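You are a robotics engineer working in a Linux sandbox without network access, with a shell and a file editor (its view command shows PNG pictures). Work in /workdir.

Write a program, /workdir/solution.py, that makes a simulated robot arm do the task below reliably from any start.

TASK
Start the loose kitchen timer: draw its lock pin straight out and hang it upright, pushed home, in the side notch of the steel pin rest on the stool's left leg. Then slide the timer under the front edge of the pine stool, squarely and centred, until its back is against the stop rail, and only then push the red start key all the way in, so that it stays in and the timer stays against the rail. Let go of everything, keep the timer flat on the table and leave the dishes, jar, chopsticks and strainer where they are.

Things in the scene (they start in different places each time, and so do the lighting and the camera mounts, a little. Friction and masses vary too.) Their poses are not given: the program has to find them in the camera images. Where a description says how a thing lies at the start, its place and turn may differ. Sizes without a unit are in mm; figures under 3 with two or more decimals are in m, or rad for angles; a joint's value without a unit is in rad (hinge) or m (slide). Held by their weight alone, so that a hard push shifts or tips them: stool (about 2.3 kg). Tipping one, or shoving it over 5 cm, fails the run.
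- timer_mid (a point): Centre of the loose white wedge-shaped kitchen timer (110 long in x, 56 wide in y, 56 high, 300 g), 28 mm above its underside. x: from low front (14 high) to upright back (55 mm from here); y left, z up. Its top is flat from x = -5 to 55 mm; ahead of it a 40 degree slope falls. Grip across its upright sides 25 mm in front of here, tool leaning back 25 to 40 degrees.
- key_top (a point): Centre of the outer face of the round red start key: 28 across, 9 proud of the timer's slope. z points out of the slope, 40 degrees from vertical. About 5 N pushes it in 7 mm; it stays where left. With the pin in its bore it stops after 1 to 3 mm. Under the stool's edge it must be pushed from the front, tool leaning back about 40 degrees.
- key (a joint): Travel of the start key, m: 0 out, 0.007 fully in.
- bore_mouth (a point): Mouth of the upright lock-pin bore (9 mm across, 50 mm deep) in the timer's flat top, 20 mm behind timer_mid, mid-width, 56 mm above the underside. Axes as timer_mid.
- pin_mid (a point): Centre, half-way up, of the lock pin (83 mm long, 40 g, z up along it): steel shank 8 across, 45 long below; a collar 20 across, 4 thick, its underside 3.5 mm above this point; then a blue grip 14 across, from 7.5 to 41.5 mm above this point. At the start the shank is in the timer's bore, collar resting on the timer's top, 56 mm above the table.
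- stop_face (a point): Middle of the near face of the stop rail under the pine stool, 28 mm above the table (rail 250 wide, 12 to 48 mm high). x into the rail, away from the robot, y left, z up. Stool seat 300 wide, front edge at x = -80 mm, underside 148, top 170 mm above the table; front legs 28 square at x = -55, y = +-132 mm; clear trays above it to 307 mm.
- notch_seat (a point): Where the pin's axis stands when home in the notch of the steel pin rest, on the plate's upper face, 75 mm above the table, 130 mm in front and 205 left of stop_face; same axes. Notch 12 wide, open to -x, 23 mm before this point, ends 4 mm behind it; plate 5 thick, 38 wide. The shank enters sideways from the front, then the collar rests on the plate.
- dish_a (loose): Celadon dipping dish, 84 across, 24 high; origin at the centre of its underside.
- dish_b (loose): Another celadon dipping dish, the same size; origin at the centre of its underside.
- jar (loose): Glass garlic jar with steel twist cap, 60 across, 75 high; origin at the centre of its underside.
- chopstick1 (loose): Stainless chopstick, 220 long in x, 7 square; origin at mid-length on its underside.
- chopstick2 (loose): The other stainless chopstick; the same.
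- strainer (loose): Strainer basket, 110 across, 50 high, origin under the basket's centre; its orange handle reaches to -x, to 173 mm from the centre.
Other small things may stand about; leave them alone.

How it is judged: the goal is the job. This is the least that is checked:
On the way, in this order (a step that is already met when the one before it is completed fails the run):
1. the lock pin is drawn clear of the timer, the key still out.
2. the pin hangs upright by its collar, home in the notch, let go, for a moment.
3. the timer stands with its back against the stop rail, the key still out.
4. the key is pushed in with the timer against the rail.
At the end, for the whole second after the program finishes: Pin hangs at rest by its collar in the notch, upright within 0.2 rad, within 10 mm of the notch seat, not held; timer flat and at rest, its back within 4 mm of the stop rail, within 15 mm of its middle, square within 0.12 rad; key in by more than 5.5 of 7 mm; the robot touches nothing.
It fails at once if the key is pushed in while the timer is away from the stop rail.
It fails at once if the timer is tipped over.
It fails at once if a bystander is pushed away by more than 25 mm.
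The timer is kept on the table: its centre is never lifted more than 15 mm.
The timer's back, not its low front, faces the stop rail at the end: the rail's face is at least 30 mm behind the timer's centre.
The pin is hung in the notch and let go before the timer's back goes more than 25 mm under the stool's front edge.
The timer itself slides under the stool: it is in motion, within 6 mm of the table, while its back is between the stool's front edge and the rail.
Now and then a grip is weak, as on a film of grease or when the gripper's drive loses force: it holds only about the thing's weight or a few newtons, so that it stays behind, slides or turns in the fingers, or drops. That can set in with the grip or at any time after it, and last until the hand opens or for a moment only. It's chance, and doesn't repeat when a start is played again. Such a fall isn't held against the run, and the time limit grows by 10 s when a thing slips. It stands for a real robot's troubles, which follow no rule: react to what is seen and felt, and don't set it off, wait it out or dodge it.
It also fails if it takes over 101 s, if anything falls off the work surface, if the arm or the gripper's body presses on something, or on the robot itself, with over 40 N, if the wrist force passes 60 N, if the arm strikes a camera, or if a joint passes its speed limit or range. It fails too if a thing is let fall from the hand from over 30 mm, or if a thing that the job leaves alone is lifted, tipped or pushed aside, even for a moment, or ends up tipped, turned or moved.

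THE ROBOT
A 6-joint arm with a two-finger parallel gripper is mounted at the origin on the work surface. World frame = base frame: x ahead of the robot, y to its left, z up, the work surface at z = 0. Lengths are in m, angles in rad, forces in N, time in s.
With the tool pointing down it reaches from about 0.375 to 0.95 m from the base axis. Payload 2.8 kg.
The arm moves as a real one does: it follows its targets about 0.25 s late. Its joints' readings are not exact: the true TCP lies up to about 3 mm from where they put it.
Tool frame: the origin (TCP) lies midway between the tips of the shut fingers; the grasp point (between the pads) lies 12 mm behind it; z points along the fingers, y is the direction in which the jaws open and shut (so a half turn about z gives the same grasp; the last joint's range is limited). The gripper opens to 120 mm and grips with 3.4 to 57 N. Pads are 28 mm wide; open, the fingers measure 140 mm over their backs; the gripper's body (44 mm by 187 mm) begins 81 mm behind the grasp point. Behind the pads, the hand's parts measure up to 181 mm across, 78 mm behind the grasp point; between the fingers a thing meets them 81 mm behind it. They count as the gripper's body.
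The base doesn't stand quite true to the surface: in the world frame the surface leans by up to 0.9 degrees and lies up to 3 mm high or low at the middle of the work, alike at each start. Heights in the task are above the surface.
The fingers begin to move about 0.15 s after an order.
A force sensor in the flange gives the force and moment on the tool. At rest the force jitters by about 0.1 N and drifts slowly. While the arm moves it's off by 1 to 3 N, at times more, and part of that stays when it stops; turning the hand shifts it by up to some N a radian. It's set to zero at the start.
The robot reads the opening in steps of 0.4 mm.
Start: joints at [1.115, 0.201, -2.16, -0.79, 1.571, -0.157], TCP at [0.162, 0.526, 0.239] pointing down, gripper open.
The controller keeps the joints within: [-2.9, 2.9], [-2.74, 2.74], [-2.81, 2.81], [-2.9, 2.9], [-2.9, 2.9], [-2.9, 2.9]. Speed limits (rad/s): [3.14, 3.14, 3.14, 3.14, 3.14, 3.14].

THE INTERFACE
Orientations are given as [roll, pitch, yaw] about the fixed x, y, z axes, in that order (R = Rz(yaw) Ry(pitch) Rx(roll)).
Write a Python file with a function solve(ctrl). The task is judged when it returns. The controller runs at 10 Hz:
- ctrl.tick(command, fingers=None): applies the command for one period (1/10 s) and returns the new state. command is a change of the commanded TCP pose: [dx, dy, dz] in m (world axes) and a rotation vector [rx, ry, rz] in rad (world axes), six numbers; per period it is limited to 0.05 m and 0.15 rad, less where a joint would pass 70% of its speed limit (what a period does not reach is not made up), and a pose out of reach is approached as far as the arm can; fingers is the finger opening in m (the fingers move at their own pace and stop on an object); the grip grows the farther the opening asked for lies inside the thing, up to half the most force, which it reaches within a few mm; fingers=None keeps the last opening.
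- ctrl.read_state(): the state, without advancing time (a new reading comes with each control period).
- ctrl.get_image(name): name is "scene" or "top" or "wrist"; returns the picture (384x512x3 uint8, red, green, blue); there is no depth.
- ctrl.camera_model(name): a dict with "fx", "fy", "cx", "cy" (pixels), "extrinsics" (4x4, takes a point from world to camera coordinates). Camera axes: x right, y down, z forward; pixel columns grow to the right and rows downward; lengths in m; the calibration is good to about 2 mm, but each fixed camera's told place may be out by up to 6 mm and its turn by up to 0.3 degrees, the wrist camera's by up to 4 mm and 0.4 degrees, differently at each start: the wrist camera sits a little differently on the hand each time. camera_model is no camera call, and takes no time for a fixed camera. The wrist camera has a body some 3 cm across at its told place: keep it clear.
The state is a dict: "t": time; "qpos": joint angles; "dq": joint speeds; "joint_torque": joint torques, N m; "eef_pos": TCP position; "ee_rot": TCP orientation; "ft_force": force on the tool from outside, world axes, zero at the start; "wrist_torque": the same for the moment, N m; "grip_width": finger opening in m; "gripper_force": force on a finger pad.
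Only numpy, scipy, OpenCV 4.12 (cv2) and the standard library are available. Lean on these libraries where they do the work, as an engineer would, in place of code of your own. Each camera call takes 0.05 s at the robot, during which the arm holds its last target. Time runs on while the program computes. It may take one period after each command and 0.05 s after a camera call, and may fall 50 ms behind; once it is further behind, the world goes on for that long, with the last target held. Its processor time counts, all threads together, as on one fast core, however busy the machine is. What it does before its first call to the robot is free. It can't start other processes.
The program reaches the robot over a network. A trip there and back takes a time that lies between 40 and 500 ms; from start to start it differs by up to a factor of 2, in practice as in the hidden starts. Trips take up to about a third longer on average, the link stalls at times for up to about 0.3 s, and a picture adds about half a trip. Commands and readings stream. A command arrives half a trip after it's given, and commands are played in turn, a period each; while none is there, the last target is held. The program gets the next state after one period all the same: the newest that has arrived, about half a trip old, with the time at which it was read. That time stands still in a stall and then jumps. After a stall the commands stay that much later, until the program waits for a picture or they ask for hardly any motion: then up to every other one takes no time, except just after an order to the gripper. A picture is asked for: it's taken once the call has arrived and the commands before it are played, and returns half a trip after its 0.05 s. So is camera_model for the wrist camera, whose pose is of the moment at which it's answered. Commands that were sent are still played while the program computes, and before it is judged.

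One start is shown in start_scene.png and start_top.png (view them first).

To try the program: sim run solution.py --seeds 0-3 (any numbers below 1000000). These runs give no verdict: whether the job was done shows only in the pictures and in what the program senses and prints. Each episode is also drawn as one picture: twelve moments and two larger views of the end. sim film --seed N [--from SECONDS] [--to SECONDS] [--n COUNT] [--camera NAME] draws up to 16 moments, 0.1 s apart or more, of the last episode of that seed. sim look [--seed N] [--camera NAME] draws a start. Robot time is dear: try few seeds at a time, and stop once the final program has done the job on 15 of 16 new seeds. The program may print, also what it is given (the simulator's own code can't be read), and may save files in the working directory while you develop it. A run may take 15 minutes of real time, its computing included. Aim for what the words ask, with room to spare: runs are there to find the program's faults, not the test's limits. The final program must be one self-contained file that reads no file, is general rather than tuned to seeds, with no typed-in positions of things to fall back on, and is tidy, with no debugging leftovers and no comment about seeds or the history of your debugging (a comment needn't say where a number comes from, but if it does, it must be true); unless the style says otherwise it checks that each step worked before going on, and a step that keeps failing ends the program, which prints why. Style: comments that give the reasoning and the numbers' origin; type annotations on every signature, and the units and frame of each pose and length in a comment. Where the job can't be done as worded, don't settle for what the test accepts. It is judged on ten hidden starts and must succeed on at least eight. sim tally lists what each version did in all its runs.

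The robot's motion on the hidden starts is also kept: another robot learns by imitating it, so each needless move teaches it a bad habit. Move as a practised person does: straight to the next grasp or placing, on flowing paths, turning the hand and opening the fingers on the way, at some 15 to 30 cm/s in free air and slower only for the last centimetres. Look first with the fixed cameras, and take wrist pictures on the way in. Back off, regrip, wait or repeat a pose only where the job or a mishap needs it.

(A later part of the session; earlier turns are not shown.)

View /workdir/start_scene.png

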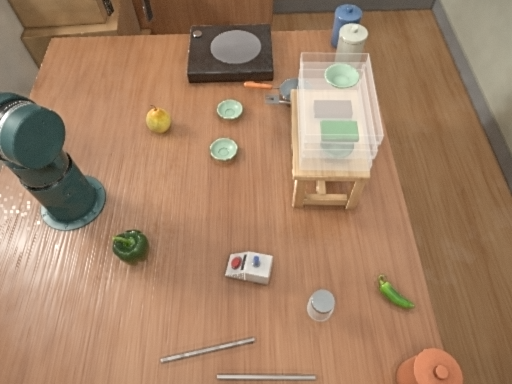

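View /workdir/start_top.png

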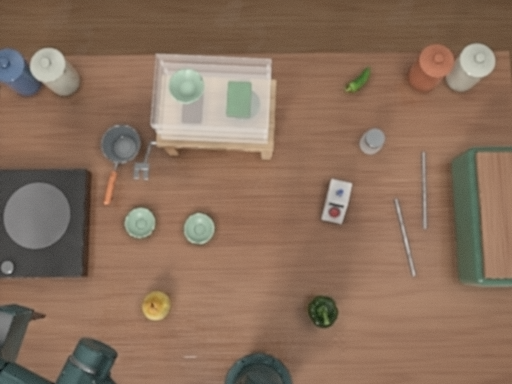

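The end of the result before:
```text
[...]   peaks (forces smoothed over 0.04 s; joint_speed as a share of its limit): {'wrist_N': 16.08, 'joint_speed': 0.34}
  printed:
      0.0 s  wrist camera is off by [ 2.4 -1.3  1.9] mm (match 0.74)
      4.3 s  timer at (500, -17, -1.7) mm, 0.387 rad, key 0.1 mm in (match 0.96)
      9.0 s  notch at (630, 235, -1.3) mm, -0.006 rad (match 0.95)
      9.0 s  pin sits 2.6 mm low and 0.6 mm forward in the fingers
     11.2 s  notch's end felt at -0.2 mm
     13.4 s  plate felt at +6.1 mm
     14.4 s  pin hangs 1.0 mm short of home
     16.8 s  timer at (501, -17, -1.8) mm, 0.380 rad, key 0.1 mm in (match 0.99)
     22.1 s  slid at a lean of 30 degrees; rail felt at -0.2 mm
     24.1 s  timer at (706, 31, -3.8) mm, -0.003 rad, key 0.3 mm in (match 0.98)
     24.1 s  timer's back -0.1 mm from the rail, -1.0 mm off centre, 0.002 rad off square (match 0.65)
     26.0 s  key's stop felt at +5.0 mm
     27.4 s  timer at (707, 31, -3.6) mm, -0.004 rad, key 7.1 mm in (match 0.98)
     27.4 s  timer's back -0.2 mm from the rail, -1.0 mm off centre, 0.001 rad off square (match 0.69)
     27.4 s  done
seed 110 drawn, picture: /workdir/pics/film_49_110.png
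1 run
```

```bash
cd /workdir && sim run solution.py --seeds 200-203 2>&1 | tee f1.log | grep -v "timer at\|drawn"
```

```text
seed 200: ran (27.38 s, 0.18 s of it while the program computed)
  peaks (forces smoothed over 0.04 s; joint_speed as a share of its limit): {'wrist_N': 19.44, 'joint_speed': 0.25}
  printed:
      0.0 s  wrist camera is off by [-1.   0.3 -1.2] mm (match 0.74)
      9.3 s  notch at (654, 195, -3.2) mm, -0.099 rad (match 0.91)
      9.3 s  pin sits 1.1 mm low and 0.4 mm forward in the fingers
     11.5 s  notch's end felt at -0.7 mm
     12.9 s  plate felt at +2.4 mm
     13.6 s  pin hangs 1.1 mm short of home
     20.9 s  slid at a lean of 24 degrees; rail felt at -1.1 mm
     22.9 s  timer's back -0.2 mm from the rail, 0.3 mm off centre, -0.002 rad off square (match 0.60)
     24.6 s  key's stop felt at +4.0 mm
     26.0 s  timer's back -0.2 mm from the rail, 0.4 mm off centre, -0.003 rad off square (match 0.69)
     26.0 s  done
seed 201: ran (28.83 s, 0.16 s of it while the program computed)
  peaks (forces smoothed over 0.04 s; joint_speed as a share of its limit): {'wrist_N': 15.33, 'joint_speed': 0.28}
  printed:
      0.0 s  wrist camera is off by [-0.1  0.1 -0.7] mm (match 0.64)
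      9.8 s  notch at (615, 223, -4.0) mm, 0.019 rad (match 0.86)
      9.8 s  pin sits 2.0 mm low and 0.6 mm forward in the fingers
     11.9 s  notch's end felt at -0.5 mm
     13.5 s  plate felt at +3.3 mm
     14.1 s  pin hangs 1.2 mm short of home
     22.6 s  slid at a lean of 22 degrees; rail felt at +0.3 mm
     24.5 s  timer's back -0.1 mm from the rail, -1.1 mm off centre, 0.002 rad off square (match 0.52)
     26.2 s  key's stop felt at +3.7 mm
     27.5 s  timer's back -0.1 mm from the rail, -1.4 mm off centre, 0.001 rad off square (match 0.57)
     27.5 s  done
seed 202: ran (28.53 s, 0.11 s of it while the program computed)
  peaks (forces smoothed over 0.04 s; joint_speed as a share of its limit): {'wrist_N': 11.63, 'joint_speed': 0.24}
  printed:
      0.0 s  wrist camera is off by [ 2.9  0.2 -1. ] mm (match 0.77)
      8.9 s  notch at (553, 132, 0.1) mm, 0.052 rad (match 0.97)
      8.9 s  pin sits 1.7 mm low and 1.1 mm forward in the fingers
     11.3 s  notch's end felt at +0.4 mm
     13.1 s  plate felt at +4.5 mm
     13.9 s  pin hangs -0.3 mm short of home
     22.4 s  slid at a lean of 26 degrees; rail not felt
     24.2 s  timer's back -0.9 mm from the rail, -0.4 mm off centre, 0.007 rad off square (match 0.66)
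     25.9 s  key's stop felt at +4.3 mm
     27.2 s  timer's back -1.4 mm from the rail, -0.4 mm off centre, 0.002 rad off square (match 0.69)
     27.2 s  done
seed 203: ran (28.51 s, 0.22 s of it while the program computed)
  peaks (forces smoothed over 0.04 s; joint_speed as a share of its limit): {'wrist_N': 13.31, 'joint_speed': 0.26}
  printed:
      0.0 s  wrist camera is off by [ 1.1 -1.8 -3.5] mm (match 0.65)
      9.3 s  notch at (630, 230, -1.7) mm, -0.086 rad (match 0.99)
      9.3 s  pin sits 1.0 mm low and 0.4 mm forward in the fingers
     11.7 s  notch's end felt at -0.2 mm
     13.5 s  plate felt at +4.5 mm
     14.1 s  pin hangs 0.4 mm short of home
     21.7 s  slid at a lean of 30 degrees; rail felt at -0.5 mm
     23.7 s  timer's back -2.5 mm from the rail, -0.6 mm off centre, 0.000 rad off square (match 0.39)
     25.8 s  key's stop felt at +5.2 mm
     27.1 s  timer's back -4.7 mm from the rail, -1.2 mm off centre, -0.002 rad off square (match 0.42)
     27.1 s  done
4 run
```

```bash
cd /workdir && sed -n '/seed 202: ran/,/seed 203: ran/p' f1.log | grep "timer at\|notch at"; grep drawn f1.log; sim run solution.py --seeds 204-207 2>&1 | tee f2.log | grep -v "timer at"
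```

```text
      4.6 s  timer at (482, -125, -0.8) mm, 0.073 rad, key 0.1 mm in (match 0.99)
      8.9 s  notch at (553, 132, 0.1) mm, 0.052 rad (match 0.97)
     16.3 s  timer at (482, -125, -0.8) mm, 0.072 rad, key 0.0 mm in (match 0.98)
     24.2 s  timer at (640, -68, -2.9) mm, 0.054 rad, key -0.3 mm in (match 0.98)
     27.2 s  timer at (642, -68, -2.6) mm, 0.051 rad, key 7.0 mm in (match 0.99)
seed 200 drawn, picture: /workdir/pics/film_53_200.png
seed 201 drawn, picture: /workdir/pics/film_53_201.png
seed 202 drawn, picture: /workdir/pics/film_53_202.png
seed 203 drawn, picture: /workdir/pics/film_53_203.png
seed 204: ran (33.54 s, 0.21 s of it while the program computed)
  peaks (forces smoothed over 0.04 s; joint_speed as a share of its limit): {'wrist_N': 17.28, 'joint_speed': 0.28}
  printed:
      0.0 s  wrist camera is off by [ 0.6 -0.2 -0.8] mm (match 0.69)
     11.1 s  notch at (609, 304, -3.0) mm, -0.087 rad (match 1.00)
     11.1 s  pin sits 2.7 mm low and 1.3 mm forward in the fingers
     13.4 s  notch's end felt at +0.1 mm
     15.2 s  plate felt at +4.3 mm
     15.9 s  pin hangs 0.3 mm short of home
     26.9 s  slid at a lean of 22 degrees; rail felt at +0.1 mm
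     28.8 s  timer's back -0.2 mm from the rail, -5.9 mm off centre, 0.001 rad off square (match 0.66)
     30.8 s  key's stop felt at +4.8 mm
     32.1 s  timer's back -0.4 mm from the rail, -6.0 mm off centre, 0.003 rad off square (match 0.63)
     32.1 s  done
seed 205: ran (29.47 s, 0.21 s of it while the program computed)
  peaks (forces smoothed over 0.04 s; joint_speed as a share of its limit): {'wrist_N': 13.31, 'joint_speed': 0.24}
  printed:
      0.0 s  wrist camera is off by [-3.5  1.2  1.8] mm (match 0.74)
      9.9 s  notch at (611, 122, -0.7) mm, -0.095 rad (match 0.99)
      9.9 s  pin sits 1.9 mm low and 0.5 mm forward in the fingers
     12.3 s  notch's end felt at +0.3 mm
     14.3 s  plate felt at +5.3 mm
     15.0 s  pin hangs 0.6 mm short of home
     22.7 s  slid at a lean of 24 degrees; rail felt at +0.1 mm
     24.9 s  timer's back 0.0 mm from the rail, 1.2 mm off centre, 0.000 rad off square (match 0.49)
     26.8 s  key's stop felt at +4.9 mm
     28.1 s  timer's back -0.9 mm from the rail, 3.0 mm off centre, 0.004 rad off square (match 0.61)
     28.1 s  done
seed 206: ran (30.66 s, 0.2 s of it while the program computed)
  peaks (forces smoothed over 0.04 s; joint_speed as a share of its limit): {'wrist_N': 15.13, 'joint_speed': 0.26}
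  printed:
      0.0 s  wrist camera is off by [-2.  -0.6 -0.8] mm (match 0.61)
     10.8 s  notch at (600, 202, -3.2) mm, -0.056 rad (match 0.86)
     10.8 s  pin sits 0.9 mm low and 0.4 mm forward in the fingers
     13.1 s  notch's end felt at -0.4 mm
     14.6 s  plate felt at +2.5 mm
     15.3 s  pin hangs 1.3 mm short of home
     24.1 s  slid at a lean of 22 degrees; rail felt at -0.0 mm
     26.0 s  timer's back 0.0 mm from the rail, -1.3 mm off centre, 0.002 rad off square (match 0.61)
     27.9 s  key's stop felt at +4.8 mm
     29.3 s  timer's back -0.4 mm from the rail, -1.6 mm off centre, -0.001 rad off square (match 0.64)
     29.3 s  done
seed 207: ran (31.13 s, 0.22 s of it while the program computed)
  peaks (forces smoothed over 0.04 s; joint_speed as a share of its limit): {'wrist_N': 21.82, 'joint_speed': 0.29}
  printed:
      0.0 s  wrist camera is off by [-3.4  1.4  0. ] mm (match 0.76)
     10.1 s  notch at (585, 256, -2.1) mm, 0.016 rad (match 0.99)
     10.1 s  pin sits 2.1 mm low and 0.7 mm forward in the fingers
     13.5 s  notch's end not felt
     14.9 s  plate felt at +2.1 mm
     15.5 s  pin hangs 2.3 mm short of home
     24.8 s  slid at a lean of 22 degrees; rail felt at +0.6 mm
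     26.6 s  timer's back -0.4 mm from the rail, -3.9 mm off centre, 0.005 rad off square (match 0.60)
     28.5 s  key's stop felt at +4.8 mm
     29.8 s  timer's back -0.5 mm from the rail, -4.1 mm off centre, 0.005 rad off square (match 0.62)
     29.8 s  done
seed 204 drawn, picture: /workdir/pics/film_57_204.png
seed 205 drawn, picture: /workdir/pics/film_57_205.png
seed 206 drawn, picture: /workdir/pics/film_57_206.png
seed 207 drawn, picture: /workdir/pics/film_57_207.png
4 run
```

```bash
cd /workdir && sim run solution.py --seeds 208-211 2>&1 | tee f3.log | grep -v "timer at"
```

View /workdir/pics/film_53_203.png

View /workdir/pics/film_57_207.png

```text
seed 208: ran (28.52 s, 0.17 s of it while the program computed)
  peaks (forces smoothed over 0.04 s; joint_speed as a share of its limit): {'wrist_N': 15.21, 'joint_speed': 0.31}
  printed:
      0.0 s  wrist camera is off by [-1.2 -2.8  2.4] mm (match 0.66)
      9.2 s  notch at (617, 250, -1.7) mm, 0.006 rad (match 0.85)
      9.2 s  pin sits 1.8 mm low and 0.6 mm forward in the fingers
     11.6 s  notch's end felt at +0.0 mm
     13.5 s  plate felt at +4.8 mm
     14.2 s  pin hangs 0.5 mm short of home
     22.2 s  slid at a lean of 28 degrees; rail felt at +0.8 mm
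     24.0 s  timer's back -0.6 mm from the rail, -3.5 mm off centre, 0.001 rad off square (match 0.50)
     25.9 s  key's stop felt at +5.3 mm
     27.2 s  timer's back -0.5 mm from the rail, -3.4 mm off centre, -0.003 rad off square (match 0.56)
     27.2 s  done
seed 209: ran (27.07 s, 0.17 s of it while the program computed)
  peaks (forces smoothed over 0.04 s; joint_speed as a share of its limit): {'wrist_N': 14.96, 'joint_speed': 0.36}
  printed:
      0.0 s  wrist camera is off by [-0.3 -0.1  1.7] mm (match 0.70)
      8.8 s  notch at (623, 219, -1.3) mm, -0.149 rad (match 0.99)
      8.8 s  pin sits 2.0 mm low and 0.2 mm forward in the fingers
     11.1 s  notch's end felt at -0.0 mm
     12.9 s  plate felt at +4.6 mm
     13.5 s  pin hangs 0.7 mm short of home
     20.7 s  slid at a lean of 30 degrees; rail felt at -0.1 mm
     22.5 s  timer's back -0.1 mm from the rail, 2.5 mm off centre, 0.001 rad off square (match 0.68)
     24.4 s  key's stop felt at +5.5 mm
     25.7 s  timer's back -0.6 mm from the rail, 2.2 mm off centre, 0.001 rad off square (match 0.71)
     25.7 s  done
seed 210: ran (28.29 s, 0.18 s of it while the program computed)
  peaks (forces smoothed over 0.04 s; joint_speed as a share of its limit): {'wrist_N': 14.13, 'joint_speed': 0.31}
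  printed:
      0.0 s  wrist camera is off by [ 2.5 -3.4 -0.2] mm (match 0.65)
      9.3 s  notch at (580, 254, -1.8) mm, 0.030 rad (match 0.85)
      9.3 s  pin sits 2.1 mm low and 0.7 mm forward in the fingers
     11.6 s  notch's end felt at -0.3 mm
     13.4 s  plate felt at +4.4 mm
     14.1 s  pin hangs 0.7 mm short of home
     21.7 s  slid at a lean of 28 degrees; rail felt at +0.0 mm
     23.6 s  timer's back -0.4 mm from the rail, 0.7 mm off centre, 0.006 rad off square (match 0.80)
     25.6 s  key's stop felt at +5.2 mm
     26.9 s  timer's back -0.7 mm from the rail, 0.6 mm off centre, 0.005 rad off square (match 0.62)
     26.9 s  done
seed 211: ran (28.05 s, 0.15 s of it while the program computed)
  peaks (forces smoothed over 0.04 s; joint_speed as a share of its limit): {'wrist_N': 18.3, 'joint_speed': 0.2}
  printed:
      0.0 s  wrist camera is off by [-1.8 -0.2  0.5] mm (match 0.62)
      9.5 s  notch at (612, 225, -2.6) mm, 0.038 rad (match 1.00)
      9.5 s  pin sits 5.0 mm low and 0.6 mm forward in the fingers
     12.0 s  notch's end felt at +0.0 mm
     13.7 s  plate felt at +3.8 mm
     14.5 s  pin hangs 1.0 mm short of home
     21.8 s  slid at a lean of 30 degrees; rail felt at +0.2 mm
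     23.6 s  timer's back 0.1 mm from the rail, -1.1 mm off centre, 0.007 rad off square (match 0.82)
     25.4 s  key's stop felt at +3.5 mm
     26.7 s  timer's back -0.1 mm from the rail, -1.2 mm off centre, 0.001 rad off square (match 0.79)
     26.7 s  done
seed 208 drawn, picture: /workdir/pics/film_61_208.png
seed 209 drawn, picture: /workdir/pics/film_61_209.png
seed 210 drawn, picture: /workdir/pics/film_61_210.png
seed 211 drawn, picture: /workdir/pics/film_61_211.png
4 run
```

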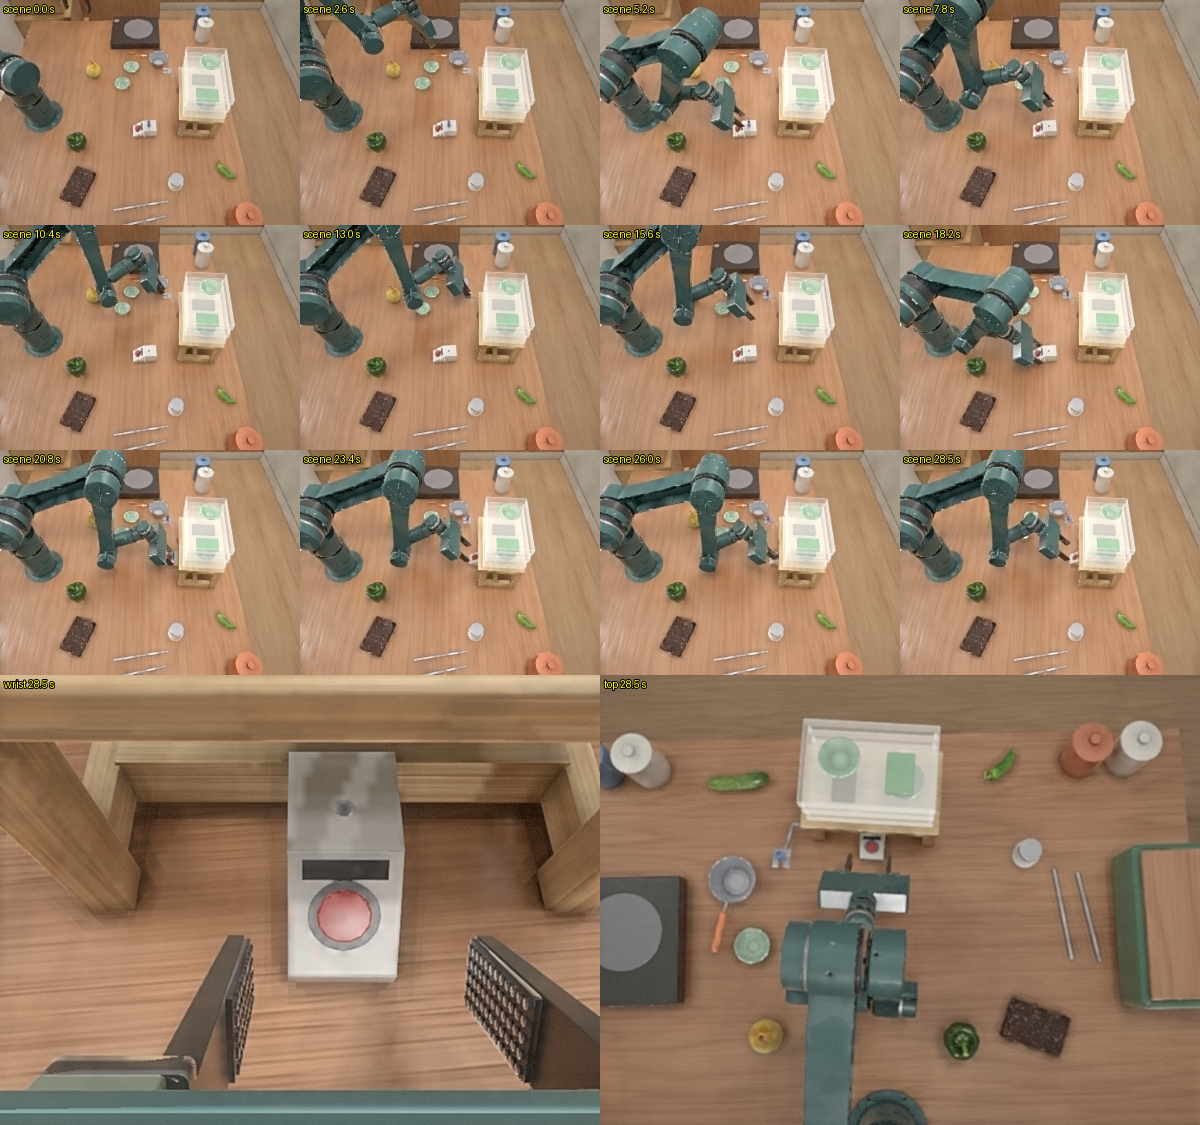

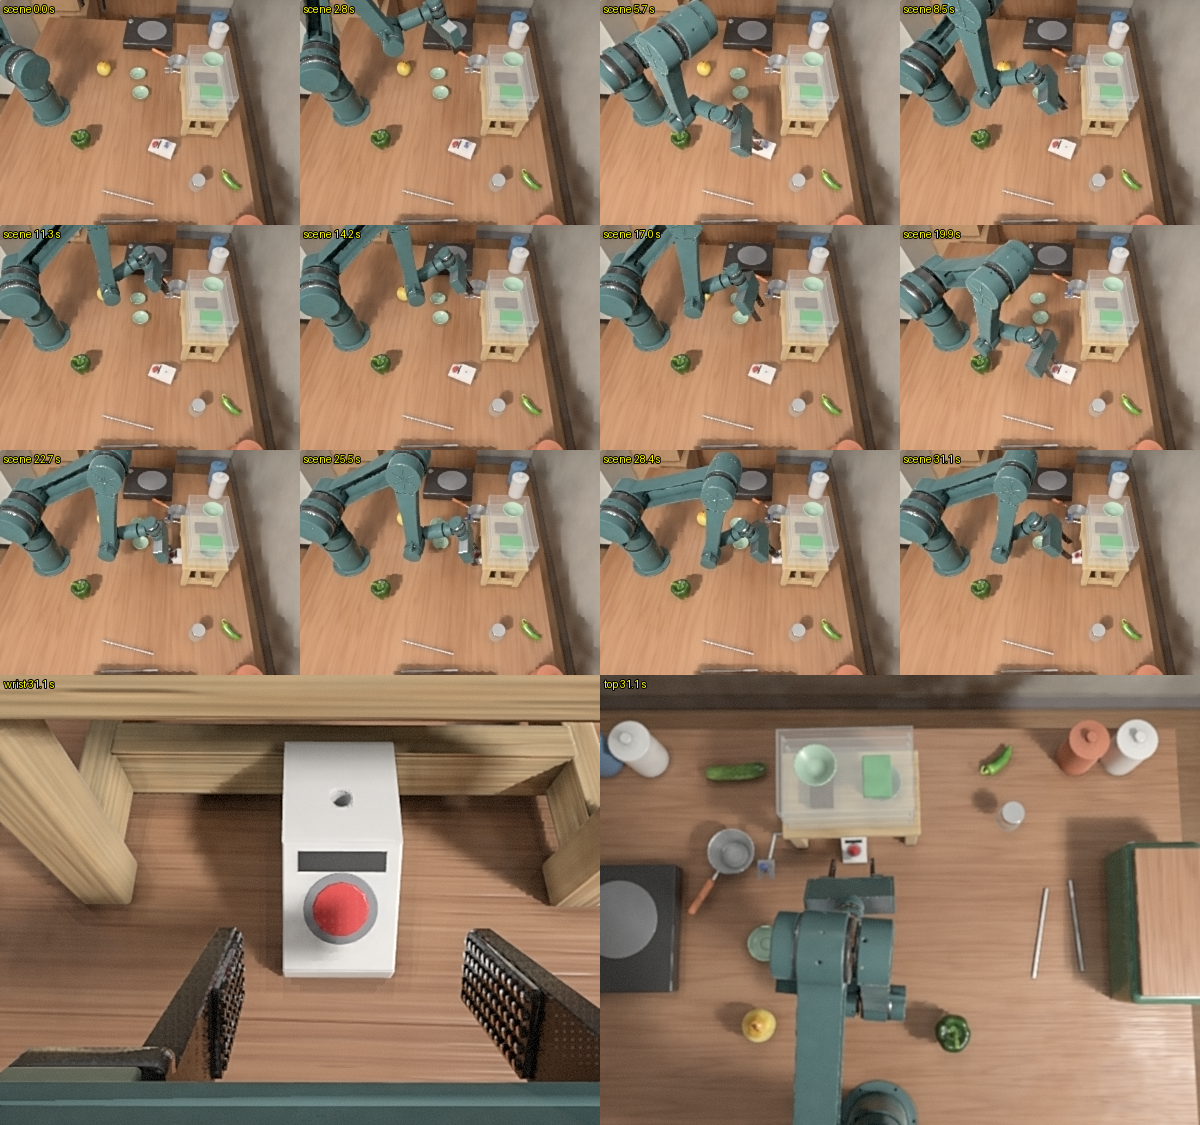

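```bash
cd /workdir && sim run solution.py --seeds 212-215 2>&1 | tee f4.log | grep -v "timer at"; echo; cat f[1-4].log | grep -B2 " done" | grep -o "key [0-9.]* mm in" | sort | uniq -c; sim tally | tail -4
```

```text
seed 212: ran (30.32 s, 0.17 s of it while the program computed)
  peaks (forces smoothed over 0.04 s; joint_speed as a share of its limit): {'wrist_N': 12.59, 'joint_speed': 0.24}
  printed:
      0.0 s  wrist camera is off by [3.9 0.6 1.1] mm (match 0.79)
     10.6 s  notch at (601, 191, -4.7) mm, 0.088 rad (match 0.76)
     10.6 s  pin sits 2.2 mm low and 1.2 mm forward in the fingers
     12.9 s  notch's end felt at -0.4 mm
     14.3 s  plate felt at +1.9 mm
     15.0 s  pin hangs 1.1 mm short of home
     23.7 s  slid at a lean of 24 degrees; rail felt at -1.9 mm
     25.7 s  timer's back -0.6 mm from the rail, -1.9 mm off centre, 0.001 rad off square (match 0.80)
     27.6 s  key's stop felt at +5.0 mm
     28.9 s  timer's back -0.7 mm from the rail, -1.3 mm off centre, 0.001 rad off square (match 0.78)
     28.9 s  done
seed 213: ran (29.77 s, 0.17 s of it while the program computed)
  peaks (forces smoothed over 0.04 s; joint_speed as a share of its limit): {'wrist_N': 16.07, 'joint_speed': 0.2}
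  printed:
      0.0 s  wrist camera is off by [ 1.1 -1.6  0.8] mm (match 0.80)
     10.0 s  notch at (629, 279, -2.3) mm, -0.037 rad (match 0.97)
     10.0 s  pin sits 0.5 mm low and 0.4 mm forward in the fingers
     12.3 s  notch's end felt at -0.6 mm
     13.8 s  plate felt at +2.6 mm
     14.6 s  pin hangs 1.4 mm short of home
     23.1 s  slid at a lean of 30 degrees; rail felt at +0.8 mm
     25.1 s  timer's back 0.1 mm from the rail, -2.7 mm off centre, 0.003 rad off square (match 0.69)
     27.1 s  key's stop felt at +4.9 mm
     28.4 s  timer's back -0.2 mm from the rail, -2.8 mm off centre, -0.001 rad off square (match 0.77)
     28.4 s  done
seed 214: ran (29.97 s, 0.12 s of it while the program computed)
  peaks (forces smoothed over 0.04 s; joint_speed as a share of its limit): {'wrist_N': 15.16, 'joint_speed': 0.27}
  printed:
      0.0 s  wrist camera is off by [-1.5 -1.6 -0.1] mm (match 0.61)
     10.1 s  notch at (671, 153, -2.5) mm, -0.131 rad (match 0.98)
     10.1 s  pin sits 2.4 mm low and 0.7 mm forward in the fingers
     12.4 s  notch's end felt at +0.3 mm
     14.3 s  plate felt at +5.5 mm
     15.1 s  pin hangs 0.4 mm short of home
     23.6 s  slid at a lean of 22 degrees; rail felt at +0.7 mm
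     25.4 s  timer's back 0.7 mm from the rail, 2.4 mm off centre, 0.005 rad off square (match 0.53)
     27.3 s  key's stop felt at +5.3 mm
     28.6 s  timer's back -0.7 mm from the rail, 2.7 mm off centre, 0.004 rad off square (match 0.52)
     28.6 s  done
seed 215: ran (28.01 s, 0.1 s of it while the program computed)
  peaks (forces smoothed over 0.04 s; joint_speed as a share of its limit): {'wrist_N': 15.03, 'joint_speed': 0.23}
  printed:
      0.0 s  wrist camera is off by [-0.8 -0.8 -1.1] mm (match 0.67)
      9.8 s  notch at (600, 93, -3.8) mm, 0.104 rad (match 0.75)
      9.8 s  pin sits 0.3 mm low and 0.9 mm forward in the fingers
     12.0 s  notch's end felt at -0.6 mm
     13.2 s  plate felt at +0.3 mm
     14.2 s  pin hangs 2.2 mm short of home
     21.7 s  slid at a lean of 24 degrees; rail felt at -0.5 mm
     23.6 s  timer's back 0.0 mm from the rail, -0.2 mm off centre, -0.002 rad off square (match 0.74)
     25.4 s  key's stop felt at +4.6 mm
     26.7 s  timer's back -0.2 mm from the rail, -0.3 mm off centre, -0.002 rad off square (match 0.74)
     26.7 s  done
seed 212 drawn, picture: /workdir/pics/film_65_212.png
seed 213 drawn, picture: /workdir/pics/film_65_213.png
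seed 214 drawn, picture: /workdir/pics/film_65_214.png
seed 215 drawn, picture: /workdir/pics/film_65_215.png
4 run

      1 key 5.9 mm in
      1 key 6.4 mm in
      2 key 6.5 mm in
      1 key 6.6 mm in
      1 key 6.7 mm in
      1 key 6.8 mm in
      2 key 6.9 mm in
      3 key 7.0 mm in
      1 key 7.1 mm in
      2 key 7.2 mm in
      1 key 7.3 mm in
version 14, dev.py: 1 runs, on seeds 13; peak wrist force 17 N, highest fall 0 mm, largest shift of a thing to be left alone 0 mm
version 15, solution.py: 12 runs, on seeds 100-111; peak wrist force 21 N, highest fall 1 mm, largest shift of a thing to be left alone 0 mm
version 16, dev.py: 1 runs, on seeds 110; peak wrist force 2 N, highest fall 0 mm, largest shift of a thing to be left alone 0 mm
version 17, solution.py as it stands: 17 runs, on seeds 110,200-215; peak wrist force 22 N, highest fall 1 mm, largest shift of a thing to be left alone 0 mm
```

```bash
cd /workdir && cat f[1-4].log | awk '/^seed .*ran/{s=$2} /key.s stop/{k=$0} /timer at/{t=$0} / done/{print s,k,"|",t}' | sed 's/  */ /g; s/timer at.*rad,//'
```

```text
200: 24.6 s key's stop felt at +4.0 mm | 26.0 s  key 7.2 mm in (match 0.99)
201: 26.2 s key's stop felt at +3.7 mm | 27.5 s  key 7.0 mm in (match 0.98)
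202: 25.9 s key's stop felt at +4.3 mm | 27.2 s  key 7.0 mm in (match 0.99)
203: 25.8 s key's stop felt at +5.2 mm | 27.1 s  key 5.9 mm in (match 1.00)
204: 30.8 s key's stop felt at +4.8 mm | 32.1 s  key 6.9 mm in (match 0.98)
205: 26.8 s key's stop felt at +4.9 mm | 28.1 s  key 7.2 mm in (match 1.00)
206: 27.9 s key's stop felt at +4.8 mm | 29.3 s  key 6.6 mm in (match 0.98)
207: 28.5 s key's stop felt at +4.8 mm | 29.8 s  key 7.3 mm in (match 1.00)
208: 25.9 s key's stop felt at +5.3 mm | 27.2 s  key 6.7 mm in (match 0.95)
209: 24.4 s key's stop felt at +5.5 mm | 25.7 s  key 7.1 mm in (match 0.98)
210: 25.6 s key's stop felt at +5.2 mm | 26.9 s  key 6.9 mm in (match 0.99)
211: 25.4 s key's stop felt at +3.5 mm | 26.7 s  key 7.0 mm in (match 0.98)
212: 27.6 s key's stop felt at +5.0 mm | 28.9 s  key 6.4 mm in (match 0.95)
213: 27.1 s key's stop felt at +4.9 mm | 28.4 s  key 6.5 mm in (match 1.00)
214: 27.3 s key's stop felt at +5.3 mm | 28.6 s  key 6.5 mm in (match 1.00)
215: 25.4 s key's stop felt at +4.6 mm | 26.7 s  key 6.8 mm in (match 0.97)
```

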